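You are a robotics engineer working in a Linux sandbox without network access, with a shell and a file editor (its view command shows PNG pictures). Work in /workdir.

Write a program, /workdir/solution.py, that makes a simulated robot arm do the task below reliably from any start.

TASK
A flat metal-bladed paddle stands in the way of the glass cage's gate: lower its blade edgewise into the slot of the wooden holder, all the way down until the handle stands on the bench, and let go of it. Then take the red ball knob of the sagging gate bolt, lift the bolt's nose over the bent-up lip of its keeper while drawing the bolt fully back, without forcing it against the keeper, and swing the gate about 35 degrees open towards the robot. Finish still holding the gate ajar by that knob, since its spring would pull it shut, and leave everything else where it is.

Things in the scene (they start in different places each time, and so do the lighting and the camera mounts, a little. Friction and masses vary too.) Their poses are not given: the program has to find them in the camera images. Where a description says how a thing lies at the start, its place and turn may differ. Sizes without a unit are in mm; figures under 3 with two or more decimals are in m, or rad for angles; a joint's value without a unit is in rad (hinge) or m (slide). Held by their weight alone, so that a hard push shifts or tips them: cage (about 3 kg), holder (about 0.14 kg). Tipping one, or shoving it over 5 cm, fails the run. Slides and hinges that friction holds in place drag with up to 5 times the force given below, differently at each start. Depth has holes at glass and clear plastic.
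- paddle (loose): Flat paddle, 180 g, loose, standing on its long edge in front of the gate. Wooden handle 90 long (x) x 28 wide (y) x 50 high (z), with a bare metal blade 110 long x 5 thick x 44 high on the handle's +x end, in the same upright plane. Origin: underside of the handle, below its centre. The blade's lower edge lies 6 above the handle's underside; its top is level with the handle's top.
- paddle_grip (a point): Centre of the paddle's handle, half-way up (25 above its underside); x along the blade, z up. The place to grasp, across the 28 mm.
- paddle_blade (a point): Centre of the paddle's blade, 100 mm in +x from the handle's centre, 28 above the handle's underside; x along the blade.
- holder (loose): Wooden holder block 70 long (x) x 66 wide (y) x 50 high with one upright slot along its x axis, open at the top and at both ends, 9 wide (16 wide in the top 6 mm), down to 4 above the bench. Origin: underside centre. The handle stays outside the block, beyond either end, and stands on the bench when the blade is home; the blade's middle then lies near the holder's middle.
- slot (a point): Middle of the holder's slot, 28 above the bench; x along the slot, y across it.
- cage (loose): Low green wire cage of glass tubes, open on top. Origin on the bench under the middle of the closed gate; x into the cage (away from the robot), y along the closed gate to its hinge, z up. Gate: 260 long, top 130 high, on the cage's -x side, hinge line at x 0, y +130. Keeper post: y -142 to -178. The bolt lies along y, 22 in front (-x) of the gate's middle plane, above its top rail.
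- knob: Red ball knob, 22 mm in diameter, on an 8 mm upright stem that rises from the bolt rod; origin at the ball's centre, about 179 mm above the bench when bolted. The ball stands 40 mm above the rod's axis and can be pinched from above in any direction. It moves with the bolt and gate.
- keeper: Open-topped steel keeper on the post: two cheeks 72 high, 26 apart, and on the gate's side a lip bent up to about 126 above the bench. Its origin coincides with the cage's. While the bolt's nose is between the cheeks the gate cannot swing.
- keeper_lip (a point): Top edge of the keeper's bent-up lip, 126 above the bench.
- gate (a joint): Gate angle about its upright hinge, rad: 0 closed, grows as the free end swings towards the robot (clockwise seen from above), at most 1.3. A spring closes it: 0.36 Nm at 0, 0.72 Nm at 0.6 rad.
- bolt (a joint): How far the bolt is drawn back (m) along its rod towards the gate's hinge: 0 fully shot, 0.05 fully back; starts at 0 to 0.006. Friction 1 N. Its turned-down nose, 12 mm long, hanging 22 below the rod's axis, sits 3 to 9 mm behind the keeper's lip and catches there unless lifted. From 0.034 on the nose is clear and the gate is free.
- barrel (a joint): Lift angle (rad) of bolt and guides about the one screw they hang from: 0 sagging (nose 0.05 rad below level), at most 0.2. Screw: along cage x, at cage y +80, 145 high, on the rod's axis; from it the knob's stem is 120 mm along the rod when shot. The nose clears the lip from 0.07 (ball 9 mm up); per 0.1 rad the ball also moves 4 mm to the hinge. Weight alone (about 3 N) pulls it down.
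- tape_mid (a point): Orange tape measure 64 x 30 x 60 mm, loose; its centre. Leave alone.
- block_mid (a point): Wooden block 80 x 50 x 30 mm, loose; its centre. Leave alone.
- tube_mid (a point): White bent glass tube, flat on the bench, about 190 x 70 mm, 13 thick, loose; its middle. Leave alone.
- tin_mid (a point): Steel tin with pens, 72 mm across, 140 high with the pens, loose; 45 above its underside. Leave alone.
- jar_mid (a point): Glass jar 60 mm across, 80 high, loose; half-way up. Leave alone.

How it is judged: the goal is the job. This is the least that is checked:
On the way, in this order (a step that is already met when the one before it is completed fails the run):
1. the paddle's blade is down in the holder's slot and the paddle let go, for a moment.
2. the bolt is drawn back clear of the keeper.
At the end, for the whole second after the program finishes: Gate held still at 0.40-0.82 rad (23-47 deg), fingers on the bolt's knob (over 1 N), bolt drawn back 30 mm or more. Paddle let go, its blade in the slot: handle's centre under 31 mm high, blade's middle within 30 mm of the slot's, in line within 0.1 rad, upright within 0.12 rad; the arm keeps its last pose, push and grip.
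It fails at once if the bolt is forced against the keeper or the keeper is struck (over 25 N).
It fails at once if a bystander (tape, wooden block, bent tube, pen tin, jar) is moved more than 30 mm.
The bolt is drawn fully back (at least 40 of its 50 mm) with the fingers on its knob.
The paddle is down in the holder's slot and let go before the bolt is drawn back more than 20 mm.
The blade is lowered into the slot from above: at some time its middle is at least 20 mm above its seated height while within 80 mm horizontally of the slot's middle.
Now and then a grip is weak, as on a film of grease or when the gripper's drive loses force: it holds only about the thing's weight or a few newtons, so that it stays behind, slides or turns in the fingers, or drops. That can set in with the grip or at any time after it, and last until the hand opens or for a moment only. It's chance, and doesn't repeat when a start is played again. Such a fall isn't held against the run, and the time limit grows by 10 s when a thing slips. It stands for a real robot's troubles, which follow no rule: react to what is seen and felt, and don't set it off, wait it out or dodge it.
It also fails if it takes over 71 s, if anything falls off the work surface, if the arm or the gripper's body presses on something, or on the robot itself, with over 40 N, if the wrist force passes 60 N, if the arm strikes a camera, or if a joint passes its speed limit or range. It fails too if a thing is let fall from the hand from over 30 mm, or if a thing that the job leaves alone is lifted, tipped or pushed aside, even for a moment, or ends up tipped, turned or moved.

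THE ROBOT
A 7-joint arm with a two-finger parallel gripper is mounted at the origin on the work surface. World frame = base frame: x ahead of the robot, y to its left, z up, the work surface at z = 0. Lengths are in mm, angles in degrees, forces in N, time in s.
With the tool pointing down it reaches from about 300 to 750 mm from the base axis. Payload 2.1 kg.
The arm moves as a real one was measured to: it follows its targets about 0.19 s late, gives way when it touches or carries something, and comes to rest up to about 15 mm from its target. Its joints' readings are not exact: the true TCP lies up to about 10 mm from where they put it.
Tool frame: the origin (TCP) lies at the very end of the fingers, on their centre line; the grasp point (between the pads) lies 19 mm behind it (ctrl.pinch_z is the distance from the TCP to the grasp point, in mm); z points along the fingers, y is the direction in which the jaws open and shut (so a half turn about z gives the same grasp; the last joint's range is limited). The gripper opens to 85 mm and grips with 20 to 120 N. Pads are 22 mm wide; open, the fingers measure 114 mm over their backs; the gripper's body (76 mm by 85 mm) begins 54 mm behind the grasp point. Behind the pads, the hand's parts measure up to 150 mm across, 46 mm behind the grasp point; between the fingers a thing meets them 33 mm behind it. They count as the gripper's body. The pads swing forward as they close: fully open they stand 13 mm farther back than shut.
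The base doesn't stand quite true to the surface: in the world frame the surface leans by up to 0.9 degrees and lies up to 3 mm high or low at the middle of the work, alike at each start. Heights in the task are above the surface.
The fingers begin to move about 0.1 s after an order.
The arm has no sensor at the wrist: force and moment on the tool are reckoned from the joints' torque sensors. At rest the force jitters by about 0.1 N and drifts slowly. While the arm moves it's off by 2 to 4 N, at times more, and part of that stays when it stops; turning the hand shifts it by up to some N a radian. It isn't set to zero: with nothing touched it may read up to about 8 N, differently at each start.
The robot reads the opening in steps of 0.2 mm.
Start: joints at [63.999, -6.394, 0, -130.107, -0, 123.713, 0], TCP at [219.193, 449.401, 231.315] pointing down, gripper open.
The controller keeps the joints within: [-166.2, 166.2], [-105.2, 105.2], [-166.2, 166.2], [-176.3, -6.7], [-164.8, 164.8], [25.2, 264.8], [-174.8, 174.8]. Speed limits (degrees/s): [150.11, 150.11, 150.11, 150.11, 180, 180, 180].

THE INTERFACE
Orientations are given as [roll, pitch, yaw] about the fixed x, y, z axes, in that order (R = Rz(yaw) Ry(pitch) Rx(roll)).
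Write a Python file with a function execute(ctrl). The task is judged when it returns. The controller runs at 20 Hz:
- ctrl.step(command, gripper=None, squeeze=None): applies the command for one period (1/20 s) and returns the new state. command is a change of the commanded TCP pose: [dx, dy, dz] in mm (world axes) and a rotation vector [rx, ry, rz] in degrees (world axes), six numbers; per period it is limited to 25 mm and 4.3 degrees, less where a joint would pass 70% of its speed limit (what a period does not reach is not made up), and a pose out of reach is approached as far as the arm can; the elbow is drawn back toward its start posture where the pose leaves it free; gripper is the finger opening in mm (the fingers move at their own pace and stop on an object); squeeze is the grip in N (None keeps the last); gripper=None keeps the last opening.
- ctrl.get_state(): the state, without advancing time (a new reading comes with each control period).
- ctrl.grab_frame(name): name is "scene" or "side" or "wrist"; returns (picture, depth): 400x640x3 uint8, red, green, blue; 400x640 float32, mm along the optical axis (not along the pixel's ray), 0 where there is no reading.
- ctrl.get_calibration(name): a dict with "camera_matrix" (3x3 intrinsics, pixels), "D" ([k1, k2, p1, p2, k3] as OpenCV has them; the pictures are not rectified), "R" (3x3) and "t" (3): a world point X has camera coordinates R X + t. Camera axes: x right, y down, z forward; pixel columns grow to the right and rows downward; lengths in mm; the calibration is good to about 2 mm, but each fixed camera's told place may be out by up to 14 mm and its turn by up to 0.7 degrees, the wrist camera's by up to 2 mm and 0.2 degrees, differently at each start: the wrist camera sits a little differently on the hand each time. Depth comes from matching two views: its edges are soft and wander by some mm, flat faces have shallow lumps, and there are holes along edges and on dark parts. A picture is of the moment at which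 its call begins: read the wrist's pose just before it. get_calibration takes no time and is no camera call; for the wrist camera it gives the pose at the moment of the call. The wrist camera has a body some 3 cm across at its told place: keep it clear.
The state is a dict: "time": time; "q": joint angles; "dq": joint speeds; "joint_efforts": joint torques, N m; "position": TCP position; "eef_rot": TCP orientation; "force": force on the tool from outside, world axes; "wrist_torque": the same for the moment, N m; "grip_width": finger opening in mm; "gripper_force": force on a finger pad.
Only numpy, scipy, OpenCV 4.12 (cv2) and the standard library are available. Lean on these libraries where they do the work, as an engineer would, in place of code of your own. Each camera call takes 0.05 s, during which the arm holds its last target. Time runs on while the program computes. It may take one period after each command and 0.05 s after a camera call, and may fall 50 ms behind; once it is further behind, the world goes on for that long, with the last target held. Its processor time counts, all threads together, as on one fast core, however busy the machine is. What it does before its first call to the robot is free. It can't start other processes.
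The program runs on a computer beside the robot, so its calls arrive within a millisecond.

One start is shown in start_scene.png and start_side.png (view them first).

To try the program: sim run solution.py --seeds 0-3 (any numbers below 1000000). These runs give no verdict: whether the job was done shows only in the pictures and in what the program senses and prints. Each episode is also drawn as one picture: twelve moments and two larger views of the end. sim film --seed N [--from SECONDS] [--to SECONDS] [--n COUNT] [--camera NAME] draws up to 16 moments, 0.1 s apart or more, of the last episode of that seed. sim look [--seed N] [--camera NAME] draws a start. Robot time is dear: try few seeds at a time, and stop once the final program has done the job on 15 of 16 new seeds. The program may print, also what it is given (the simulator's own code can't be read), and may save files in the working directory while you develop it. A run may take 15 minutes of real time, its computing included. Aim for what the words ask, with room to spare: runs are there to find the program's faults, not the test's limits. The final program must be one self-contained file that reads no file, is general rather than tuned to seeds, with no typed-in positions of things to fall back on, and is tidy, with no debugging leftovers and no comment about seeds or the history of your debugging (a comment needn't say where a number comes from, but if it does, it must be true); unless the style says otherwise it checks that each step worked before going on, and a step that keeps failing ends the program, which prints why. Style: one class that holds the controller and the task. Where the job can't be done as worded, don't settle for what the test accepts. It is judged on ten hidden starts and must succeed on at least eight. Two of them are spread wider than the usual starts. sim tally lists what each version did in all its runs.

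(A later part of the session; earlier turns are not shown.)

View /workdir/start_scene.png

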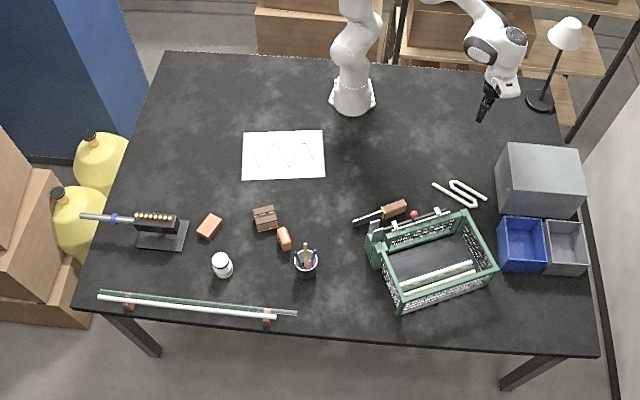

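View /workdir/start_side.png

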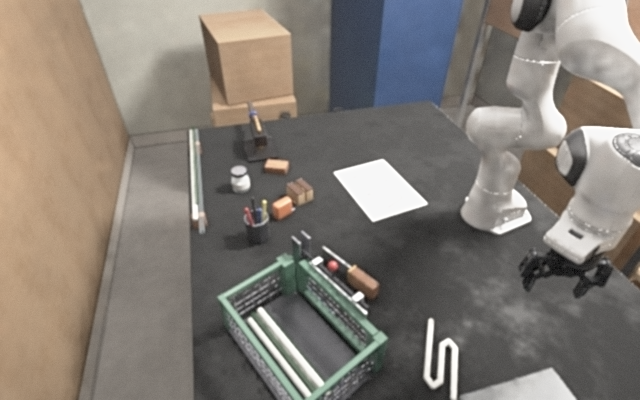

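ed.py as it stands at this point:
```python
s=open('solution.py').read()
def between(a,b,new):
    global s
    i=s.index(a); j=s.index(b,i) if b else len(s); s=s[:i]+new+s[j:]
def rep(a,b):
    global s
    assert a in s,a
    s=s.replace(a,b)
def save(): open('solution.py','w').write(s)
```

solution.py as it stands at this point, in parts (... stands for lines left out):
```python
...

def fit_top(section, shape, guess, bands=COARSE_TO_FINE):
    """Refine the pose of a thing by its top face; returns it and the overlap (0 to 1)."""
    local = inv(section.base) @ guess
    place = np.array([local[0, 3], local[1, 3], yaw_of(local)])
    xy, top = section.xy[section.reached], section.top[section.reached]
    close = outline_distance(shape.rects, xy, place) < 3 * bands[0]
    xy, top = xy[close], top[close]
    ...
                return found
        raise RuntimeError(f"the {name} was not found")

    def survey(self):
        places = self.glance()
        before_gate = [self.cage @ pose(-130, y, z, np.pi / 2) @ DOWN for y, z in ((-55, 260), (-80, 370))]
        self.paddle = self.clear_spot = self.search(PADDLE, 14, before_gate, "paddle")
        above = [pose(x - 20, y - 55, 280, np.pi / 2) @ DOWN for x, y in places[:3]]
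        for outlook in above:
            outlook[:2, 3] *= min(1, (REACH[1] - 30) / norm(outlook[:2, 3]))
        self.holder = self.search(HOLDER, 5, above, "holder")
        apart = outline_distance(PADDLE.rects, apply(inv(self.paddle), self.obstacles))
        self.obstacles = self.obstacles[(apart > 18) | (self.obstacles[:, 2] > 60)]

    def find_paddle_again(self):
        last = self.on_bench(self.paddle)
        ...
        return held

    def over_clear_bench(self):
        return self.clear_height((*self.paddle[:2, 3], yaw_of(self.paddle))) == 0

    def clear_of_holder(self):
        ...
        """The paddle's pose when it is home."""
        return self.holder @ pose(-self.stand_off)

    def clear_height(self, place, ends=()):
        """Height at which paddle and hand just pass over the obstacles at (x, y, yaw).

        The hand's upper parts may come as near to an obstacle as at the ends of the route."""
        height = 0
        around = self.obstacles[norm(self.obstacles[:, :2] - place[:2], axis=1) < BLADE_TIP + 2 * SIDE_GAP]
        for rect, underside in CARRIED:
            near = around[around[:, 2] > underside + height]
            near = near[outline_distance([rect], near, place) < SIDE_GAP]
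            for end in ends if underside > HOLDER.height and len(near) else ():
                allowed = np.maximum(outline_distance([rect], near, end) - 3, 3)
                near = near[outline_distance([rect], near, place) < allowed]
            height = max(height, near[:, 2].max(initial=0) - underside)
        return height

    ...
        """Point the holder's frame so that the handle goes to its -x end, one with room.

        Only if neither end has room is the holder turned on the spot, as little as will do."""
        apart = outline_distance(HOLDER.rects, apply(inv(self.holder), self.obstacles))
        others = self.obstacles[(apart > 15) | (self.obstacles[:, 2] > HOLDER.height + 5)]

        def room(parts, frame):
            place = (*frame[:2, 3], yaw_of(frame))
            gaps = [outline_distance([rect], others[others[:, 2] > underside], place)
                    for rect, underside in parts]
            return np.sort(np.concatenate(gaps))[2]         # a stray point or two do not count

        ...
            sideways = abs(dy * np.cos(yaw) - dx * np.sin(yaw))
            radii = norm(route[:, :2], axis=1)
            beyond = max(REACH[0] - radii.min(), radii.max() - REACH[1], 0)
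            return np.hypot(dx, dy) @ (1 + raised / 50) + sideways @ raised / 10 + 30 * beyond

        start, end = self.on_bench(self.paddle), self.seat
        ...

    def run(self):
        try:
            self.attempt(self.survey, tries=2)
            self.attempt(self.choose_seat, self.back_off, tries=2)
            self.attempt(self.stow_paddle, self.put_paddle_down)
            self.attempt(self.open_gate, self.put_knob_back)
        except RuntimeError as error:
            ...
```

```bash
cd /workdir; python3 - <<'E'
from ed import *
rep("The hand's upper parts may come as near to an obstacle as at the ends of the route.","They may come as near to a thing as they do at the route's ends, but for the holder.")
rep("""            for end in ends if underside > HOLDER.height and len(near) else ():
                allowed = np.maximum(outline_distance([rect], near, end) - 3, 3)
                near = near[outline_distance([rect], near, place) < allowed]
""","""            if len(near) and len(ends):
                allowed = np.min([outline_distance([rect], near, end) for end in ends], axis=0)
                closer = outline_distance([rect], near, place) < np.maximum(allowed - 3, 3)
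                near = near[closer | self.on_holder(near)]
""")
rep("""        apart = outline_distance(HOLDER.rects, apply(inv(self.holder), self.obstacles))
        others = self.obstacles[(apart > 15) | (self.obstacles[:, 2] > HOLDER.height + 5)]
""","""        others = self.obstacles[~self.on_holder(self.obstacles)]
""")
rep("    def clear_height(",'''    def on_holder(self, obstacles):
        apart = outline_distance(HOLDER.rects, obstacles, place_of(self.holder))
        return (apart < 15) & (obstacles[:, 2] < HOLDER.height + 5)

    def clear_height(''')
rep("def wrap(","""def place_of(frame):
    return np.array([frame[0, 3], frame[1, 3], yaw_of(frame)])


def wrap(""")
rep("(*self.paddle[:2, 3], yaw_of(self.paddle))","place_of(self.paddle)")
rep("            place = (*frame[:2, 3], yaw_of(frame))\n","")
rep("> underside], place)\n","> underside], place_of(frame))\n")
rep("""    local = inv(section.base) @ guess
    place = np.array([local[0, 3], local[1, 3], yaw_of(local)])
""","    place = place_of(inv(section.base) @ guess)\n")
rep("outline_distance(PADDLE.rects, apply(inv(self.paddle), self.obstacles))","outline_distance(PADDLE.rects, self.obstacles, place_of(self.paddle))")
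rep("(1 + raised / 50)","(1 + (raised / 45) ** 2)")
rep("""    def survey(self):
        places = self.glance()
""","""    def survey(self, places):
        \"\"\"Find paddle, holder and obstacles from above, and settle where the paddle goes.\"\"\"
        self.obstacles = np.empty((0, 3))
""")
rep("(self.obstacles[:, 2] > 60)]\n","(self.obstacles[:, 2] > PADDLE.height + 10)]\n        self.choose_seat()\n")
rep("""            self.attempt(self.survey, tries=2)
            self.attempt(self.choose_seat, self.back_off, tries=2)
""","""            places = self.attempt(self.glance)
            self.attempt(lambda: self.survey(places), self.back_off, tries=2)
""")
rep("""                action()
                return
""","                return action()\n")
save()
E
python3 pl.py; cat solution.py | sed -n '1,420p'
```

```bash
cd /workdir; sed -n '421,$p' solution.py; awk 'length>100' solution.py | wc -l
```

View /workdir/m.png

```text
r21120330 347 0.08346749399999998 2231
r21126690 808 0.13037094100000024 2379
Neither end of the slot has room: turning the holder by -45 degrees
r21146048 1260 0.26539746399999986 2654
r21163700 757 0.15994152299999964 2413
"""Stow the paddle in its holder, draw the gate's bolt and hold the gate ajar.

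Lengths are in mm, angles in radians, poses are 4x4 matrices. The scene camera only says
where to look; all that is touched is measured with the wrist camera, relative to the
bench as it shows in the same picture. A step that goes wrong raises RuntimeError.
"""
from collections import deque
from contextlib import suppress
from itertools import product
from types import SimpleNamespace

import cv2
import numpy as np
from numpy.linalg import inv, norm
from scipy import ndimage, optimize, special, stats
from scipy.spatial import KDTree
from scipy.spatial.transform import Rotation

PERIOD = 0.05
LAG_STEPS = 4                       # periods by which the arm trails its targets
TRIM_GAIN = 0.1
TRIM_LIMIT = np.array([20, 20, 20, 0.06, 0.06, 0.06])
STEP_SHIFT, STEP_TURN = 24.5, np.radians(4.2)
LINKS = ((0, 333, 0), (0, 0, -1), (0, 316, 1), (82.5, 0, 1), (-82.5, 384, -1), (0, 0, 1),
         (88, 0, 1))                # length, offset and twist in quarter turns
# The arm as springs, at the joints and at the flange, with friction; in N m, rad and mm.
JOINT_STIFFNESS = np.array([40, 30, 50, 25, 35, 25, 10])
FLANGE_STIFFNESS = np.array([0.4e-3, 0.4e-3, 0.4e-3, 15, 15, 15])
FLANGE_BEHIND = 173
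FRICTION = np.array([0, 1.0, 0, 0.9, 0.65, 0.52, 0.33])     # joints 1 and 3 would hunt if led
IMBALANCE = np.array([0, -0.9, 0, 0.3, 0, 0.13, 0])
WRIST_RANGE = np.radians(166)
REACH = (320, 750)
FULLY_OPEN = 85
PAD_HALF_WIDTH = 11
TRAVEL_HEIGHT = 240

# Top faces, as rectangles (x from, x to, y from, y to) in the thing's own frame.
PADDLE = SimpleNamespace(height=50, rects=np.array([[-45, 45, -14, 14], [40, 155, -2.5, 2.5]]))
HOLDER = SimpleNamespace(height=50, rects=np.array([[-35, 35, 8, 31], [-35, 35, -31, -8]]))
CAGE = SimpleNamespace(height=130, rects=np.array([[-10, 10, -130, 130], [12, 44, -178, -142],
                                                   [40, 210, -168, -156], [10, 210, 137, 149],
                                                   [198, 210, -168, 149]]))
COARSE_TO_FINE, FINE = (20, 10, 5), (5, 5, 5)      # search widths in fitting these outlines

PADDLE_WEIGHT = 1.8
HANDLE_WIDTH = 28
HOLDER_WIDTH = 62                   # above its foot
BLADE_MIDDLE, BLADE_TIP = 100, 155
GRIP_AHEAD = 18                     # from the handle's centre towards the centre of mass
GRIP_HEIGHT = 28
CARRY_GAP, SIDE_GAP = 14, 15
HOVER = 54                          # handle's height with the blade just above the holder
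ENTERED = 30                        # and with the blade well into the slot's narrow part
# Handle, blade, fingers, knuckles, body and camera: rectangle and underside in the paddle's frame.
CARRIED = (([-45, 45, -14, 14], 0), ([45, 155, -3, 3], 6),
           ([GRIP_AHEAD - 12, GRIP_AHEAD + 12, -40, 40], 6),
           ([GRIP_AHEAD - 20, GRIP_AHEAD + 20, -68, 68], 55),
           ([GRIP_AHEAD - 38, GRIP_AHEAD + 38, -42, 42], 80),
           ([GRIP_AHEAD + 38, GRIP_AHEAD + 100, -38, 38], 130))
# Holder, open fingers, knuckles and body, in the holder's frame.
TURNING = (([-35, 35, -33, 33], 0), ([-12, 12, -57, 57], 26), ([-20, 20, -75, 75], 70),
           ([-38, 38, -42, 42], 92))

BALL_RADIUS = 11
HINGE_Y = 130
SCREW = np.array([-22.0, 80.0, 145.0])
STEM_ALONG, STEM_UP, SAG = 120, 40, 0.05
BOLT_TRAVEL = 50
BOLT_WEIGHT = 3
BARREL_CLEAR, BARREL_LIFTED, BARREL_EASED = 0.07, 0.13, 0.07
SPRING, SPRING_RATE = 360, 600      # N mm, N mm per rad
KNOB_LEVER = 120                    # from the hinge to the knob with the bolt back
GATE_GOAL = np.radians(35)

DOWN = np.diag([1.0, -1.0, -1.0, 1.0])


def pose(x=0.0, y=0.0, z=0.0, yaw=0.0):
    c, s = np.cos(yaw), np.sin(yaw)
    return np.array([[c, -s, 0, x], [s, c, 0, y], [0, 0, 1, z], [0, 0, 0, 1]])


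def rigid(rotation, position):
    frame = np.eye(4)
    frame[:3, :3], frame[:3, 3] = rotation, position
    return frame


def apply(frame, points):
    return points @ frame[:3, :3].T + frame[:3, 3]


def yaw_of(frame):
    return np.arctan2(frame[1, 0], frame[0, 0])


def place_of(frame):
    return np.array([frame[0, 3], frame[1, 3], yaw_of(frame)])


def wrap(angle):
    return (angle + np.pi) % (2 * np.pi) - np.pi


def difference(goal, start):
    """Shift and rotation vector, in world axes, that take start to goal."""
    turn = Rotation.from_matrix(goal[:3, :3] @ start[:3, :3].T).as_rotvec()
    return np.r_[goal[:3, 3] - start[:3, 3], turn]


def span(change):
    """Size of a shift and turn, the turn counted at 100 mm from its axis."""
    return max(norm(change[:3]), 100 * norm(change[3:]))


def displaced(frame, change):
    turn = Rotation.from_rotvec(change[3:]).as_matrix()
    return rigid(turn @ frame[:3, :3], frame[:3, 3] + change[:3])


def jacobians(angles, *points):
    """The arm's Jacobian for each of some points that move with the hand."""
    frame, axes, origins = np.eye(4), [], []
    for (length, offset, twist), angle in zip(LINKS, angles):
        flat = 1 - abs(twist)
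        link = rigid([[1, 0, 0], [0, flat, -twist], [0, twist, flat]], [length, 0, 0])
        frame = frame @ link @ pose(z=offset, yaw=angle)
        axes.append(frame[:3, 2])
        origins.append(frame[:3, 3])
    return [np.hstack([np.cross(axes, point - np.array(origins)), axes]).T for point in points]


def plane_frame(slope_x, slope_y, height):
    """Frame whose xy plane is z = slope_x x + slope_y y + height."""
    turn, _ = Rotation.align_vectors([[-slope_x, -slope_y, 1]], [[0, 0, 1]])
    return rigid(turn.as_matrix(), [0, 0, height])


def fit_bench(points, tolerance):
    design = np.c_[points[:, :2], np.ones(len(points))]
    plane = np.zeros(3)
    for band in np.geomspace(35, tolerance, 5):
        near = abs(points[:, 2] - design @ plane) < band
        if near.sum() < 100:
            raise RuntimeError("the bench is not in view")
        plane = np.linalg.lstsq(design[near], points[near, 2], rcond=None)[0]
    return plane_frame(*plane)


def blobs(mask, least):
    """Masks of the connected patches of at least that many pixels, largest first."""
    _, labels, stats, _ = cv2.connectedComponentsWithStats(mask.astype(np.uint8))
    areas = stats[1:, cv2.CC_STAT_AREA]
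    return [labels == i + 1 for i in np.argsort(-areas) if areas[i] >= least]


def morph(mask, operation, size):
    return cv2.morphologyEx(mask.astype(np.uint8), operation, np.ones((size, size), np.uint8)) > 0


def outline_distance(rects, xy, place=(0, 0, 0)):
    """Distance of points outside (+) or inside (-) rectangles placed at (x, y, yaw)."""
    c, s = np.cos(place[2]), np.sin(place[2])
    dx, dy = xy[:, 0] - place[0], xy[:, 1] - place[1]
    x, y = c * dx + s * dy, c * dy - s * dx
    return np.min([np.maximum(np.maximum(x0 - x, x - x1), np.maximum(y0 - y, y - y1))
                   for x0, x1, y0, y1 in rects], axis=0)


def cut(view, base, height, slack=3.5):
    """Where the rays cross a plane above base, and which end on it or get that far."""
    points = apply(inv(base), view.points)
    eye = apply(inv(base), view.eye)
    rays = view.rays @ base[:3, :3]
    xy = eye[:2] + rays[..., :2] * (height - eye[2]) / np.minimum(rays[..., 2:], -0.01)
    reached = view.valid & (points[..., 2] < height + slack)
    return SimpleNamespace(base=base, xy=xy, reached=reached,
                           top=reached & (points[..., 2] > height - slack))


def fit_top(section, shape, guess, bands=COARSE_TO_FINE):
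    """Refine the pose of a thing by its top face; returns it and the overlap (0 to 1)."""
    place = place_of(inv(section.base) @ guess)
    xy, top = section.xy[section.reached], section.top[section.reached]
    close = outline_distance(shape.rects, xy, place) < 3 * bands[0]
    xy, top = xy[close], top[close]
    for band in bands:
        near = np.flatnonzero(abs(outline_distance(shape.rects, xy, place)) < band)
        near = near[::1 + len(near) // 3000]
        if top[near].sum() < 30:
            return guess, 0.0

        def mismatch(p):            # p[3] takes up what soft depth edges shave off a face
            distance = outline_distance(shape.rects, xy[near], place + p[:3]) + p[3]
            return np.r_[special.expit(-7 * distance / band) - top[near], p[3]]
        place += optimize.least_squares(mismatch, np.zeros(4), x_scale=[2, 2, 0.04, 1],
                                        ftol=1e-4, max_nfev=20).x[:3]
    distance = outline_distance(shape.rects, xy, place)
    inside, seen = distance < 0, top & (distance < 5)
    overlap = (inside & seen).sum() / max((inside | seen).sum(), 1)
    return section.base @ pose(place[0], place[1], 0, place[2]), overlap


def find_standing(view, shape, slack):
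    """Pose of a thing standing anywhere in a wrist view, or None."""
    section = cut(view, view.bench, shape.height, slack)
    x0, x1, y0, y1 = shape.rects.T
    areas = (x1 - x0) * (y1 - y0)
    middle = np.average((x0 + x1) / 2, weights=areas)
    pixel = (apply(inv(view.bench), view.eye)[2] - shape.height) / view.focal
    expected = areas.sum() / pixel ** 2
    best, best_score = None, 0
    for patch in blobs(morph(section.top, cv2.MORPH_CLOSE, int(24 / pixel) | 1), expected / 2):
        xy = section.xy[patch & section.top].astype(np.float32)
        if not 0.5 < len(xy) / expected < 4:
            continue
        angle = np.radians(cv2.minAreaRect(xy)[2])
        for quarter in range(4):
            guess = view.bench @ pose(*xy.mean(0), 0, angle + quarter * np.pi / 2) @ pose(-middle)
            found, overlap = fit_top(section, shape, guess)
            # Each part must show: only the thin blade tells the paddle's ends apart.
            local = apply(inv(found) @ view.bench, np.c_[xy, np.zeros(len(xy))])
            shown = [(outline_distance([rect], local) < 0).sum() for rect in shape.rects]
            score = overlap + min(shown / areas) * pixel ** 2
            if overlap > 0.68 and score > best_score:
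                best, best_score = found, score
    return best


def fit_paddle(view, guess, bands=COARSE_TO_FINE):
    """Pose of the paddle, level or pitched, in about the upright plane of guess, or None."""
    x, y, z = apply(inv(guess), view.points[view.valid]).T
    ridge = (abs(y) < 9) & (z > -10) & (z < 125) & (view.points[view.valid][:, 2] > 22)
    x, z = x[ridge], z[ridge]
    crest = []
    for station in range(-30, 140, 5):
        heights = z[abs(x - station) < 2.5]
        if len(heights) > 3:
            crest.append((station, np.median(heights[heights > np.percentile(heights, 90) - 2.5])))
    if len(crest) < 8:
        return None
    slope, height = stats.siegelslopes(*np.transpose(crest)[::-1])
    base = guess @ plane_frame(slope, 0, height) @ pose(z=-PADDLE.height)
    found, overlap = fit_top(cut(view, base, PADDLE.height), PADDLE, base, bands)
    return found if overlap > 0.62 else None


def find_fallen_paddle(view, known, last):
    """Pose of the paddle, standing or leaning, among the things not known before, or None."""
    points = apply(inv(view.bench), view.points)
    fresh = beyond_fingers(view) & (points[..., 2] > 35) & (points[..., 2] < 125)
    fresh[fresh] = KDTree(known[:, :2]).query(view.points[fresh][:, :2])[0] > 12
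    for patch in blobs(morph(fresh, cv2.MORPH_OPEN, 5), 200):
        centre, size, angle = cv2.minAreaRect(points[patch][:, :2].astype(np.float32))
        yaw = np.radians(angle) + (np.pi / 2 if size[1] > size[0] else 0)
        yaw = yaw_of(last) + wrap(2 * (yaw - yaw_of(last))) / 2
        for bands in (FINE, COARSE_TO_FINE):
            found = fit_paddle(view, view.bench @ pose(*centre, 0, yaw), bands)
            if found is not None and norm((found - last)[:2, 3]) < 150:
                return found
    return None


def beyond_fingers(view):
    fingers = view.valid & (apply(inv(view.hand), view.points)[..., 2] < 10)
    return view.valid & ~morph(fingers, cv2.MORPH_DILATE, int(view.focal / 12) | 1)


def match_rim(xy, cell=5):
    """Rough pose of the cage, its gate facing the robot, from green points at its rim's height."""
    xs, ys = np.arange(0, 1200, cell), np.arange(-800, 800, cell)
    image = (np.histogram2d(*xy.T, (xs, ys))[0] > 0).astype(np.float32)
    span = np.arange(-280, 281, cell)
    grid = np.dstack(np.meshgrid(span, span, indexing="ij")).reshape(-1, 2)
    rim = outline_distance(CAGE.rects, grid).reshape(len(span), -1)
    template = ((rim < 3) - 0.4 * (abs(rim - 13) < 7)).astype(np.float32)
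    matches = []
    for degrees in range(-60, 61, 3):
        turned = ndimage.rotate(template, degrees, reshape=False, order=1)
        _, score, _, (column, row) = cv2.minMaxLoc(cv2.matchTemplate(image, turned, cv2.TM_CCORR))
        matches.append((score / (rim < 3).sum(), xs[row] - span[0], ys[column] - span[0], degrees))
    score, x, y, degrees = max(matches)
    if score < 0.35:
        raise RuntimeError("the cage is not in view")
    return pose(x + cell / 2, y + cell / 2, 0, np.radians(degrees))


def find_ball(view, expected, within):
    """Centre of the red ball near where it is expected, or None."""
    r, g, b = np.moveaxis(view.picture.astype(np.int16), -1, 0)
    red = (r - g > 15) & (r > 1.3 * g) & (abs(g - b) < 0.3 * (r - g))
    for patch in blobs(red, 25):
        points = view.points[morph(patch, cv2.MORPH_ERODE, 3) & view.valid]
        points = points[norm(points - expected, axis=1) < within + BALL_RADIUS]
        if len(points) < 15:
            continue
        front = np.median(points, axis=0)
        start = front + 0.8 * BALL_RADIUS * (front - view.eye) / norm(front - view.eye)
        fit = optimize.least_squares(lambda c: norm(points - c, axis=1) - BALL_RADIUS, start,
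                                     loss="cauchy", f_scale=0.7, ftol=1e-4)
        if np.median(abs(fit.fun)) < 1.5:
            return fit.x
    return None


def knob_frame(gate, bolt, barrel):
    """Frame at the ball's centre with the gate's axes, in the cage's frame."""
    c, s = np.cos(barrel - SAG), np.sin(barrel - SAG)
    along = STEM_ALONG - bolt
    ball = SCREW + [0, STEM_UP * s - along * c - HINGE_Y, along * s + STEM_UP * c]
    return pose(y=HINGE_Y, yaw=-gate) @ pose(*ball)


def knob_joints(ball):
    """Gate, bolt and barrel for a ball's centre given in the cage's frame."""
    x, y, up = ball[0], ball[1] - HINGE_Y, ball[2] - SCREW[2]
    from_hinge = np.sqrt(x ** 2 + y ** 2 - SCREW[0] ** 2)
    gate = np.arctan2(-x, -y) - np.arctan2(-SCREW[0], from_hinge)
    from_screw = from_hinge - (HINGE_Y - SCREW[1])
    along = np.sqrt(from_screw ** 2 + up ** 2 - STEM_UP ** 2)
    barrel = np.arctan2(up, from_screw) - np.arctan2(STEM_UP, along) + SAG
    return np.array([gate, STEM_ALONG - along, barrel])


class GateTask:
    def __init__(self, ctrl):
        self.ctrl = ctrl
        self.state = ctrl.get_state()
        self.command = self.hand
        self.targets = deque([self.hand] * LAG_STEPS, maxlen=LAG_STEPS)
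        self.forces = deque([self.state["force"]], maxlen=3)
        self.trim = np.zeros(6)     # added to the targets to make up for what lead() misses
        self.load = np.zeros(3)     # the force that the hand is expected to exert
        self.rays = {}
        self.obstacles = np.empty((0, 3))
        # The hand on the paddle, turned so that its camera looks down on the blade.
        self.grip = pose(GRIP_AHEAD, 0, GRIP_HEIGHT - ctrl.pinch_z, np.pi) @ DOWN
        self.bench = self.cage = self.paddle = self.holder = None
        self.paddle_in_hand = self.ball_in_hand = None
        self.stand_off = None       # from the holder's middle to that of the seated handle
        self.clear_spot = None      # the last place on the way where the paddle could stand
        self.paddle_disturbed = self.cage_measured = False

    # Motion

    @property
    def hand(self):
        turn = Rotation.from_euler("xyz", self.state["eef_rot"], degrees=True)
        return rigid(turn.as_matrix(), self.state["position"])

    @property
    def target(self):
        return self.targets[-1]

    @property
    def force(self):
        return np.mean(self.forces, axis=0)

    def lead(self, target, hand):
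        """How far to aim past a target for the joints to overcome friction and load."""
        flange = hand @ pose(z=-FLANGE_BEHIND)
        at_tcp, at_flange = jacobians(np.radians(self.state["q"]), hand[:3, 3], flange[:3, 3])
        stiffness = np.diag(JOINT_STIFFNESS) + at_flange.T * FLANGE_STIFFNESS @ at_flange
        elbow_fixed = at_tcp * [1, 1, 0, 1, 1, 1, 1]
        wanted = np.linalg.lstsq(elbow_fixed, difference(target, hand), rcond=None)[0]
        torque = np.clip(4 * np.diag(stiffness) * wanted, -FRICTION, FRICTION)
        return at_tcp @ np.linalg.solve(stiffness, torque + IMBALANCE + self.load @ at_tcp[:3] / 1000)

    def step(self, target, gain=TRIM_GAIN, **fingers):
        """Advance one period; while the arm goes slowly, trim away its error."""
        hand = self.hand
        if span(difference(target, self.targets[0])) < 8:
            error = difference(self.targets[0], hand)
            self.trim += gain * error / max(span(error) / 4, 1)
            self.trim = np.clip(self.trim, -TRIM_LIMIT, TRIM_LIMIT)
        self.targets.append(target)
        command = displaced(target, self.trim + self.lead(target, hand))
        change = difference(command, self.command)
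        change /= max(1, norm(change[:3]) / STEP_SHIFT, norm(change[3:]) / STEP_TURN)
        self.command = displaced(self.command, change)
        self.state = self.ctrl.step(np.r_[change[:3], np.degrees(change[3:])], **fingers)
        self.forces.append(self.state["force"])

    def follow(self, path, seconds, watch=None, guard=20, gain=TRIM_GAIN):
        """Run along path(0 to 1), calling watch now and then; stop at a force over guard."""
        rest = self.force
        count = max(int(seconds / PERIOD), 6)
        for i in range(1, count + 1):
            u = i / count
            self.step(path(u * u * (3 - 2 * u)), gain)
            if norm(self.force - rest) > guard:
                self.give_way()
                raise RuntimeError("the hand met an unexpected force")
            if watch and i % 5 == 0:
                watch()

    def move(self, goal, speed=310, **options):
        start = self.target
        change = difference(goal, start)
        if abs(self.swing(start, goal)) > np.pi:
            change[3:] *= 1 - 2 * np.pi / norm(change[3:])      # the short way is out of range
        seconds = 0.25 + max(norm(change[:3]) / speed, norm(change[3:]) / 0.9)
        self.follow(lambda u: displaced(start, u * change), seconds, **options)

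    def give_way(self):
        """Take the targets back to where the hand is."""
        start, change = self.target, difference(self.hand, self.target)
        for u in (1 / 3, 2 / 3, 1):
            self.step(displaced(start, u * change), gain=0)

    def hold(self, seconds, gain=TRIM_GAIN):
        for _ in range(round(seconds / PERIOD)):
            self.step(self.target, gain)

    def settle(self, tolerance, seconds=1.0):
        """Wait, for at most that long, until the hand stays near its target."""
        calm = 0
        for _ in range(round(seconds / PERIOD)):
            self.step(self.target)
```

```text
            calm = calm + 1 if span(difference(self.target, self.hand)) < tolerance else 0
            if calm == 3:
                return

    def set_fingers(self, opening, squeeze=None):
        """Order an opening, wait until the fingers stand and return where they do."""
        widths = []
        for _ in range(40):
            self.step(self.target, gain=0, gripper=opening, squeeze=squeeze)
            widths.append(self.state["grip_width"])
            if len(widths) > 6 and np.ptp(widths[-4:]) < 0.3:
                break
        return widths[-1]

    def rise(self, height):
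        if self.target[2, 3] < height - 3:
            self.move(pose(z=height - self.target[2, 3]) @ self.target)

    @staticmethod
    def wrist_angle(hand):
        """About where the last joint stands for a hand pointing down."""
        return wrap(np.arctan2(hand[1, 3], hand[0, 3]) - yaw_of(hand))

    def swing(self, start, goal):
        """The hand's turn about the vertical that keeps the last joint within its range."""
        bearings = [np.arctan2(hand[1, 3], hand[0, 3]) for hand in (start, goal)]
        return bearings[1] - bearings[0] - self.wrist_angle(goal) + self.wrist_angle(start)

    # Seeing

    def capture(self, camera="wrist", stride=2):
        calibration = self.ctrl.get_calibration(camera)
        self.state = self.ctrl.get_state()
        picture, depth = self.ctrl.grab_frame(camera)
        self.targets.append(self.target)
        if camera not in self.rays:
            pixels = np.dstack(np.indices(depth.shape, dtype=np.float32)[::-1])
            flat = cv2.undistortPoints(pixels.reshape(-1, 1, 2), calibration["camera_matrix"],
                                       calibration["D"])
            self.rays[camera] = np.dstack([flat.reshape(pixels.shape), np.ones_like(depth)])
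        frame = inv(rigid(calibration["R"], calibration["t"]))
        depth = depth[::stride, ::stride]
        eye, rays = frame[:3, 3], self.rays[camera][::stride, ::stride] @ frame[:3, :3].T
        return SimpleNamespace(picture=picture[::stride, ::stride], eye=eye, rays=rays,
                               points=eye + rays * depth[..., None], valid=depth > 0, hand=self.hand,
                               focal=calibration["camera_matrix"][0, 0] / stride)

    def look(self, stride=2):
        """A wrist view together with the bench in it; the cage's raised floor is left out."""
        view = self.capture(stride=stride)
        points = view.points[view.valid]
        points = points[::1 + len(points) // 4000]
        x, y, _ = apply(inv(self.cage), points).T
        self.bench = view.bench = fit_bench(points[(x < -40) | (abs(y) > 220)], 2)
        return view

    def glance(self):
        """Place the cage roughly and list likely places of the holder, by the scene camera."""
        view = self.capture("scene", stride=1)
        distance = norm(view.points[..., :2], axis=-1)
        around = view.valid & (view.points[..., 0] > 150) & (distance < 1000)
        bench = fit_bench(view.points[around][::10], 10)
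        points = apply(inv(bench), view.points)
        height = points[..., 2]
        tint = np.median(view.picture[around & (abs(height) < 10)], axis=0)
        r, g, b = np.moveaxis(view.picture * (tint.mean() / tint), -1, 0)

        green = (g - r > 10) & (g - b > 4)
        self.cage = match_rim(cut(view, bench, CAGE.height).xy[green])

        wood = (around & (distance < REACH[1] + 100) & (r - g > 5) & (r - b > 10)
                & (height > 15) & (height < 75))
        x, y, _ = np.moveaxis(apply(inv(self.cage), points), -1, 0)
        wood &= (x < -200) | (abs(y) > 150)         # what stands before the gate is the paddle
        places = []
        for patch in blobs(morph(morph(wood, cv2.MORPH_CLOSE, 3), cv2.MORPH_OPEN, 3), 80):
            patch &= wood
            top = np.percentile(height[patch], 80)
            xy = points[patch & (height > top - 15)][:, :2].astype(np.float32)
            centre, size, _ = cv2.minAreaRect(xy)
            misfit = 2 * abs(top - HOLDER.height) + abs(np.array(size) - 68).sum()
            places.append((misfit, centre))
        return [centre for _, centre in sorted(places)]

    def note_obstacles(self):
        """Add the tops of the things below the hand to the obstacles: x, y and height."""
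        view = self.look(stride=4)
        height = (apply(inv(view.bench), view.points)[..., 2] * beyond_fingers(view)).astype(np.float32)
        tops = (height > 8) & (height > cv2.dilate(height, np.ones((3, 3))) - 6)
        points = np.vstack([self.obstacles, np.c_[view.points[tops][:, :2], height[tops]]])
        points = points[np.argsort(-points[:, 2])]
        cells = np.round(points[:, :2] / 6) @ [1, 1000]
        self.obstacles = points[np.unique(cells, return_index=True)[1]]

    def search(self, shape, slack, outlooks, name):
        """Look for a thing from each of some hand poses, noting obstacles on the way."""
        for outlook in outlooks:
            self.move(outlook, watch=self.note_obstacles)
            self.hold(0.2)
            self.note_obstacles()
            found = find_standing(self.look(), shape, slack)
            if found is not None:
                return found
        raise RuntimeError(f"the {name} was not found")

    def survey(self, places):
        """Find paddle, holder and obstacles from above, and settle where the paddle goes."""
        self.obstacles = np.empty((0, 3))
        before_gate = [self.cage @ pose(-130, y, z, np.pi / 2) @ DOWN for y, z in ((-55, 260), (-80, 370))]
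        self.paddle = self.clear_spot = self.search(PADDLE, 14, before_gate, "paddle")
        above = [pose(x - 20, y - 55, 280, np.pi / 2) @ DOWN for x, y in places[:3]]
        for outlook in above:
            outlook[:2, 3] *= min(1, (REACH[1] - 30) / norm(outlook[:2, 3]))
        self.holder = self.search(HOLDER, 5, above, "holder")
        apart = outline_distance(PADDLE.rects, self.obstacles, place_of(self.paddle))
        self.obstacles = self.obstacles[(apart > 18) | (self.obstacles[:, 2] > PADDLE.height + 10)]
        self.choose_seat()

    def find_paddle_again(self):
        last = self.on_bench(self.paddle)
        for ahead, height in ((0, 70), (30, 240), (60, 360)):
            self.rise(height)
            self.move(last @ pose(ahead, 0, height) @ self.grip)
            self.hold(0.25)
            view = self.look()
            if height < 100:
                found = fit_paddle(view, last, FINE)
            else:
                found = find_fallen_paddle(view, self.obstacles, last)
            if found is not None and (inv(view.bench) @ found)[2, 3] > -8:
                self.paddle = found
                return
        raise RuntimeError("the paddle was not found standing on its edge")

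    def on_bench(self, frame):
        """The level pose on the bench below a frame."""
        local = inv(self.bench) @ frame
        return self.bench @ pose(*local[:2, 3], 0, yaw_of(local))

    def measure_holder(self, view):
        holder, overlap = fit_top(cut(view, view.bench, HOLDER.height), HOLDER, self.holder)
        if overlap < 0.6:
            raise RuntimeError("the holder is not where it was")
        self.holder = holder

    def held_paddle(self, view=None):
        """The paddle's pose relative to the hand, or None if it is not well in the fingers."""
        view = view or self.capture(stride=4)
        found = fit_paddle(view, view.hand @ inv(self.grip), FINE)
        if found is None:
            return None
        self.paddle = found
        x, _, z = (inv(found) @ view.hand)[:3, 3]
        pinched = abs(self.state["grip_width"] - HANDLE_WIDTH) < 3
        return inv(view.hand) @ found if pinched and abs(x) < 45 and z < PADDLE.height - 12 else None

    def check_held(self, view=None):
        held = self.held_paddle(view)
        if held is None:
            raise RuntimeError("the paddle is not in the fingers")
        return held

    def watch_paddle(self, view=None, slack=7):
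        """Raise if the paddle has slid, turned or dropped; else return its pose in the hand."""
        held = self.check_held(view)
        shift = inv(self.paddle_in_hand) @ held
        if max(abs(shift[2, 3]), abs((shift @ pose(BLADE_TIP))[2, 3])) > slack:
            raise RuntimeError("the paddle slipped in the fingers")
        if self.over_clear_bench():
            self.clear_spot = self.paddle
        return held

    def over_clear_bench(self):
        return self.clear_height(place_of(self.paddle)) == 0

    def clear_of_holder(self):
        return norm((self.paddle @ pose(BLADE_MIDDLE) - self.holder)[:2, 3]) > 110

    # The paddle

    @property
    def seat(self):
        """The paddle's pose when it is home."""
        return self.holder @ pose(-self.stand_off)

    def on_holder(self, obstacles):
        apart = outline_distance(HOLDER.rects, obstacles, place_of(self.holder))
        return (apart < 15) & (obstacles[:, 2] < HOLDER.height + 5)

    def clear_height(self, place, ends=()):
        """Height at which paddle and hand just pass over the obstacles at (x, y, yaw).

        They may come as near to a thing as they do at the route's ends, but for the holder."""
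        height = 0
        around = self.obstacles[norm(self.obstacles[:, :2] - place[:2], axis=1) < BLADE_TIP + 2 * SIDE_GAP]
        for rect, underside in CARRIED:
            near = around[around[:, 2] > underside + height]
            near = near[outline_distance([rect], near, place) < SIDE_GAP]
            if len(near) and len(ends):
                allowed = np.min([outline_distance([rect], near, end) for end in ends], axis=0)
                closer = outline_distance([rect], near, place) < np.maximum(allowed - 3, 3)
                near = near[closer | self.on_holder(near)]
            height = max(height, near[:, 2].max(initial=0) - underside)
        return height

    def choose_seat(self):
        """Point the holder's frame so that the handle goes to its -x end, one with room.

        Only if neither end has room is the holder turned on the spot, as little as will do."""
        others = self.obstacles[~self.on_holder(self.obstacles)]

        def room(parts, frame):
            gaps = [outline_distance([rect], others[others[:, 2] > underside], place_of(frame))
                    for rect, underside in parts]
            return np.sort(np.concatenate(gaps))[2]         # a stray point or two do not count

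        def cost(option):
            end, turn, closer = option
            seat = self.holder @ pose(yaw=end + turn) @ pose(closer - BLADE_MIDDLE)
            hand = seat @ self.grip
            beyond = (abs(self.wrist_angle(hand)) > WRIST_RANGE
                      or not REACH[0] < norm(hand[:2, 3]) < REACH[1])
            gap, effort = room(CARRIED, seat), abs(self.swing(self.paddle @ self.grip, hand))
            if turn:
                gap = min(gap - 6, *(room(TURNING, self.holder @ pose(yaw=a)) for a in (0, turn / 2, turn)))
                effort += 16 + 8 * abs(turn)
            return 1000 * beyond + 4 * max(8 - gap, 0) + max(20 - gap, 0) / 8 + closer / 20 + effort

        best = min(product((0, np.pi), np.radians(np.arange(-60, 61, 5)), (0, 11)), key=cost)
        if cost(best) > 50:
            raise RuntimeError("there is no room for the handle beside the holder")
        end, turn, closer = best
        self.stand_off = BLADE_MIDDLE - closer
        if turn:
            print(f"Neither end of the slot has room: turning the holder by {np.degrees(turn):.0f} degrees")
            self.turn_holder(turn)
            outline = np.mgrid[-35:36:5, -33:34:6, :1].reshape(3, -1).T
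            tops = apply(self.holder, outline) * [1, 1, 0] + [0, 0, HOLDER.height]
            self.obstacles = np.vstack([others, tops])
        self.holder = self.holder @ pose(yaw=end)

    def turn_holder(self, turn):
        grip = min((pose(z=22, yaw=yaw) @ DOWN for yaw in (0, np.pi)),
                   key=lambda g: 1000 * (abs(self.wrist_angle(self.holder @ g) - turn / 2) + abs(turn / 2) > WRIST_RANGE)
                   + abs(self.swing(self.target, self.holder @ g)))
        self.move(self.holder @ pose(z=200) @ grip)
        self.move(self.holder @ pose(z=70) @ grip, speed=200)
        self.hold(0.3)
        self.measure_holder(self.look())
        self.move(self.holder @ grip, speed=70, guard=10)
        self.settle(1.5)
        if abs(self.set_fingers(0, squeeze=20) - HOLDER_WIDTH) > 5:
            raise RuntimeError("the fingers missed the holder")
        self.holder = self.holder @ pose(yaw=turn)
        self.move(self.holder @ grip, guard=12)
        self.settle(2)
        self.set_fingers(FULLY_OPEN)
        self.move(self.holder @ pose(z=90) @ grip, speed=120)
        self.hold(0.3)
        self.measure_holder(self.look())
        self.rise(TRAVEL_HEIGHT)

    def back_off(self):
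        self.set_fingers(FULLY_OPEN)
        self.rise(TRAVEL_HEIGHT)

    def route(self, start, end, bulge, run_in):
        """Rows of x, y, height and yaw: a curve bulging towards the robot, then a straight run."""
        a, b = start[:2, 3], (end @ pose(-run_in))[:2, 3]
        swing = self.swing(start @ self.grip, end @ self.grip)
        u = np.linspace(0, 1, 3 + int((norm(b - a) + bulge + BLADE_MIDDLE * abs(swing)) / 10))
        curve = a + np.outer(u, b - a) - np.outer(4 * bulge * u * (1 - u), (a + b) / norm(a + b))
        places = np.c_[curve, yaw_of(start) + swing * u]
        run = np.linspace(places[-1], [*end[:2, 3], places[-1, 2]], 1 + run_in // 10)
        places = np.vstack([places, run[1:]])
        heights = np.array([self.clear_height(place, places[[0, -1]]) for place in places], float)
        heights = ndimage.uniform_filter1d(ndimage.maximum_filter1d(heights, 3), 3)
        return np.c_[places[:, :2], heights + CARRY_GAP, places[:, 2]]

    def plan_carry(self):
        """A path of the hand, and its length, that takes the paddle to above the slot.

        It keeps close to the bench and, where it has to rise, moves along the blade if it
        can, so that a paddle that slips comes down on its edge."""
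        def cost(route):
            dx, dy = np.diff(route[:, :2], axis=0).T
            raised, yaw = route[1:, 2] - CARRY_GAP, route[1:, 3]
            sideways = abs(dy * np.cos(yaw) - dx * np.sin(yaw))
            radii = norm(route[:, :2], axis=1)
            beyond = max(REACH[0] - radii.min(), radii.max() - REACH[1], 0)
            return np.hypot(dx, dy) @ (1 + (raised / 45) ** 2) + sideways @ raised / 10 + 30 * beyond

        start, end = self.on_bench(self.paddle), self.seat
        route = min((self.route(start, end, bulge, run_in)
                     for bulge in (0, 30, 70, 120) for run_in in (0, 150)), key=cost)
        length = np.r_[0, np.cumsum(norm(np.diff(route, axis=0) * [1, 1, 2.5, 220], axis=1))]
        benches = [frame @ inv(pose(*row[:2], 0, row[3]))
                   for frame, row in ((start, route[0]), (end, route[-1]))]

        def path(share):
            place = pose(*(np.interp(share * length[-1], length, column) for column in route.T))
            near, far = (bench @ place for bench in benches)
            return displaced(near, share * difference(far, near)) @ self.grip
        return path, length[-1]

    def approach_paddle(self):
        self.step(self.target, gripper=56)
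        above = (inv(self.paddle) @ self.target)[2, 3]
        if above > 150:
            self.move(self.paddle @ pose(z=TRAVEL_HEIGHT - 20) @ self.grip)
        self.move(self.paddle @ pose(z=60) @ self.grip, speed=200)
        self.hold(0.3)
        bands = COARSE_TO_FINE if self.clear_of_holder() else FINE
        found = fit_paddle(self.look(), self.on_bench(self.paddle), bands)
        if found is None:
            raise RuntimeError("the paddle is not below the hand")
        self.paddle = found if abs((inv(self.bench) @ found)[2, 0]) > 0.05 else self.on_bench(found)

    def grasp_paddle(self):
        self.move(self.paddle @ self.grip, speed=70, guard=15)
        self.settle(1.5)
        self.set_fingers(0, squeeze=60)
        self.paddle_in_hand = self.check_held()

    def sight_slot(self):
        """Measure blade and slot in one picture, so that the camera's errors cancel.

        Returns the paddle's seated pose and the hand's pose on the paddle."""
        view = self.look()
        held = self.watch_paddle(view, slack=20)
        self.measure_holder(view)
        return self.seat, inv(held)

    def insert_paddle(self):
        seat, grip = self.sight_slot()
        for aside in (0, 1.5, -1.5):
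            self.move(seat @ pose(0, aside, HOVER) @ grip, speed=60)
            self.settle(1.0)
            seat, grip = self.sight_slot()
            for height in np.arange(HOVER, ENTERED, -0.6):
                self.step(seat @ pose(0, aside, height) @ grip)
            self.lower_paddle(seat @ pose(y=aside), grip, speed=45)
            self.held_paddle()
            if max((inv(seat) @ self.paddle @ pose(x))[2, 3] for x in (0, BLADE_MIDDLE)) < 4:
                return
            self.check_held()
        raise RuntimeError("the blade did not go down the slot")

    def lower_paddle(self, place, grip, speed):
        """Lower the paddle until it presses gently on the bench or on what is in its way."""
        with suppress(RuntimeError):
            self.move(place @ pose(z=4) @ grip, speed=speed, guard=8)
            self.move(place @ pose(z=-3) @ grip, speed=30, guard=8)
        self.hold(0.3)

    def let_go_of_paddle(self):
        self.load = np.zeros(3)
        self.give_way()
        self.set_fingers(52)
        self.paddle_in_hand = None
        self.move(self.target @ pose(z=-65), speed=150)

    def paddle_is_seated(self):
        self.move(self.seat @ pose(30, 0, 130) @ self.grip)
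        self.hold(0.2)
        view = self.look()
        section = cut(view, view.bench, HOLDER.height)
        holder, holder_overlap = fit_top(section, HOLDER, self.holder)
        paddle, paddle_overlap = fit_top(section, PADDLE, holder @ pose(-self.stand_off), FINE)
        if holder_overlap > 0.6:
            self.holder = holder
        blade = inv(holder) @ paddle @ pose(BLADE_MIDDLE)
        return (min(holder_overlap, paddle_overlap) > 0.6 and abs(blade[0, 3]) < 22
                and abs(blade[1, 3]) < 4 and abs(yaw_of(blade)) < 0.08)

    def stow_paddle(self):
        if self.paddle_disturbed:
            blade = inv(self.holder) @ self.paddle @ pose(BLADE_MIDDLE)
            if norm(blade[:2, 3]) < 25 and self.paddle_is_seated():
                return              # it has slid home
            self.find_paddle_again()
        self.paddle_disturbed = True
        self.approach_paddle()
        path, length = self.plan_carry()
        self.grasp_paddle()
        self.load = np.array([0, 0, PADDLE_WEIGHT])
        self.move(path(0), speed=80, watch=self.watch_paddle)
        self.hold(0.2)
        self.watch_paddle()
        self.follow(path, 0.3 + length / 200, watch=self.watch_paddle, guard=14)
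        self.hold(0.3)
        self.insert_paddle()
        self.let_go_of_paddle()
        if not self.paddle_is_seated():
            raise RuntimeError("the paddle is not seated in the slot")

    def put_paddle_down(self):
        """After a mishap: stand the paddle, if it is still held, on clear bench and open."""
        self.step(self.target, squeeze=120)
        self.hold(0.2)
        if self.held_paddle(self.look(stride=4)) is not None:
            place = here = self.on_bench(self.paddle)
            if not self.over_clear_bench():
                place = self.on_bench(self.clear_spot)
                self.rise((here @ pose(z=HOVER + 6) @ self.grip)[2, 3])
                self.move(place @ inv(here) @ self.target, speed=120, watch=self.check_held, guard=10)
            self.lower_paddle(place, inv(self.check_held()), speed=60)
            self.paddle = place
        if self.state["grip_width"] < 45:
            self.let_go_of_paddle()

    # The bolt and the gate

    def hand_at_knob(self, joints):
        """The jaws close across the gate, so that a pad bears the spring's pull."""
        return (self.cage @ knob_frame(*joints) @ pose(yaw=np.pi / 2) @ DOWN
                @ pose(*-self.ball_in_hand))

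    def joints(self):
        """Gate, bolt and barrel, from where the hand holds the ball."""
        return knob_joints(apply(inv(self.cage) @ self.hand, self.ball_in_hand))

    def locate_knob(self):
        """Measure the cage from above its gate and return the ball's centre."""
        shot = knob_frame(0, 3, 0)
        self.rise(TRAVEL_HEIGHT)
        self.step(self.target, gripper=FULLY_OPEN)
        self.move(self.cage @ shot @ pose(-15, 0, 90, np.pi / 2) @ DOWN)
        self.hold(0.3)
        view = self.look()
        ball = find_ball(view, (self.cage @ shot)[:3, 3], 90)
        if ball is None:
            raise RuntimeError("the knob was not found")
        guess = self.cage
        if not self.cage_measured:
            x, y, _ = apply(inv(view.bench), ball)
            guess = view.bench @ pose(x, y, shot[2, 3], yaw_of(self.cage)) @ inv(shot)
        cage, overlap = fit_top(cut(view, view.bench, CAGE.height), CAGE, guess)
        gate, bolt, _ = knob_joints(apply(inv(cage), ball))
        if overlap < 0.55 or not (-0.04 < gate < 0.2 and -5 < bolt < BOLT_TRAVEL + 5):
            raise RuntimeError("the gate was not found by the knob")
        self.cage, self.cage_measured = cage, True
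        return ball

    def grasp_knob(self):
        ball = self.locate_knob()
        gate, bolt, barrel = knob_joints(apply(inv(self.cage), ball))
        joints = (gate if gate > 0.04 else 0, bolt, barrel if barrel > 0.04 else 0)
        self.ball_in_hand = np.array([0, 0, -self.ctrl.pinch_z])
        self.step(self.target, gripper=48)
        for height, tolerance in ((35, 5), (0, 1.2)):
            self.move(pose(z=height) @ self.hand_at_knob(joints), speed=80, guard=12)
            self.settle(tolerance)
            ball = find_ball(self.capture(), ball, 12)
            if ball is None:
                raise RuntimeError("the knob is not below the hand")
            # The arm's own error changes as it moves: keep the cage tied to the ball as seen.
            self.cage = pose(*ball - (self.cage @ knob_frame(*joints))[:3, 3]) @ self.cage
        if not 14 < self.set_fingers(0, squeeze=45) < 26:
            raise RuntimeError("the fingers missed the knob")
        self.watch_knob()

    def watch_knob(self):
        """Keep track of the ball between the pads; raise before it can slide off them."""
        view = self.capture()
        ball = find_ball(view, apply(view.hand, self.ball_in_hand), 40)
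        slid = np.inf
        if ball is not None and self.state["grip_width"] > 10:
            x, _, z = self.ball_in_hand = apply(inv(view.hand), ball)
            slid = max(abs(x) / PAD_HALF_WIDTH, abs(z / self.ctrl.pinch_z + 1))
        if slid > 1:
            self.ball_in_hand = None
            raise RuntimeError("the knob slipped out of the fingers")
        if slid > 0.6 or self.state["grip_width"] > 2 * BALL_RADIUS + 8:
            raise RuntimeError("the knob slipped in the fingers")

    def guide_knob(self, start, end, guard=16, watched=True):
        start, change = np.array(start), np.subtract(end, start)
        seconds = 0.3 + max(abs(change) / [0.3, 30, 0.2])

        def path(share):
            joints = start + share * change
            pull = (SPRING + SPRING_RATE * joints[0]) / KNOB_LEVER if joints[0] > 0.01 else 0
            self.load = (self.cage @ knob_frame(*joints))[:3, :3] @ [-pull, 0, BOLT_WEIGHT]
            return self.hand_at_knob(joints)
        self.follow(path, seconds, watch=self.watch_knob if watched else None, guard=guard)

    def await_knob(self, goal, reached, complaint):
        for _ in range(6):
            self.guide_knob(goal, goal)
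            if reached(*self.joints()):
                return
        raise RuntimeError(complaint)

    def open_gate(self):
        self.grasp_knob()
        start = self.joints()
        gate = max(start[0], 0.002)
        lifted, drawn = (gate, start[1], BARREL_LIFTED), (gate, BOLT_TRAVEL + 2, BARREL_LIFTED)
        self.guide_knob(start, lifted)
        self.await_knob(lifted, lambda _, __, barrel: barrel > BARREL_CLEAR + 0.03,
                        "the bolt's nose did not rise over the lip")
        unloaded = self.trim.copy()
        self.guide_knob(lifted, drawn)
        self.hold(0.4)
        self.await_knob(drawn, lambda _, bolt, __: bolt > BOLT_TRAVEL - 5,
                        "the bolt did not come fully back")
        self.trim = 0.75 * unloaded + 0.25 * self.trim      # lean only lightly on the end stop
        bolt = self.joints()[1]
        ajar = (GATE_GOAL, bolt, BARREL_EASED)
        self.guide_knob((gate, bolt, BARREL_LIFTED), ajar, guard=20)
        self.await_knob(ajar, lambda angle, *_: abs(angle - GATE_GOAL) < 0.05,
                        "the gate did not swing open")
        self.hold(0.4, gain=0)
        self.watch_knob()
        if abs(self.joints()[0] - GATE_GOAL) > 0.1:
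            raise RuntimeError("the gate did not stay open")

    def put_knob_back(self):
        """After a mishap: ease the gate shut, if the knob is still held, and open the hand."""
        if self.ball_in_hand is not None:
            self.step(self.target, squeeze=120)
            gate, bolt, barrel = self.joints()
            if gate > 0.1:
                self.guide_knob((gate, bolt, barrel), (0.02, bolt, barrel), watched=False)
        self.load = np.zeros(3)
        self.give_way()
        self.set_fingers(48)
        self.ball_in_hand = None

    # The task

    def attempt(self, action, recover=None, tries=4):
        for left in reversed(range(tries)):
            try:
                return action()
            except RuntimeError as error:
                print(f"At {self.state['time']:.1f} s: {error}")
                if recover:
                    self.attempt(recover, tries=2)
                if not left:
                    raise

    def run(self):
        try:
            places = self.attempt(self.glance)
            self.attempt(lambda: self.survey(places), self.back_off, tries=2)
            self.attempt(self.stow_paddle, self.put_paddle_down)
            self.attempt(self.open_gate, self.put_knob_back)
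        except RuntimeError as error:
            print(f"Stopped: {error}")
        else:
            gate, bolt, _ = self.joints()
            print(f"Done: paddle seated, bolt {bolt:.0f} mm back, gate held at {np.degrees(gate):.0f} degrees")


def execute(ctrl):
    GateTask(ctrl).run()
12
```

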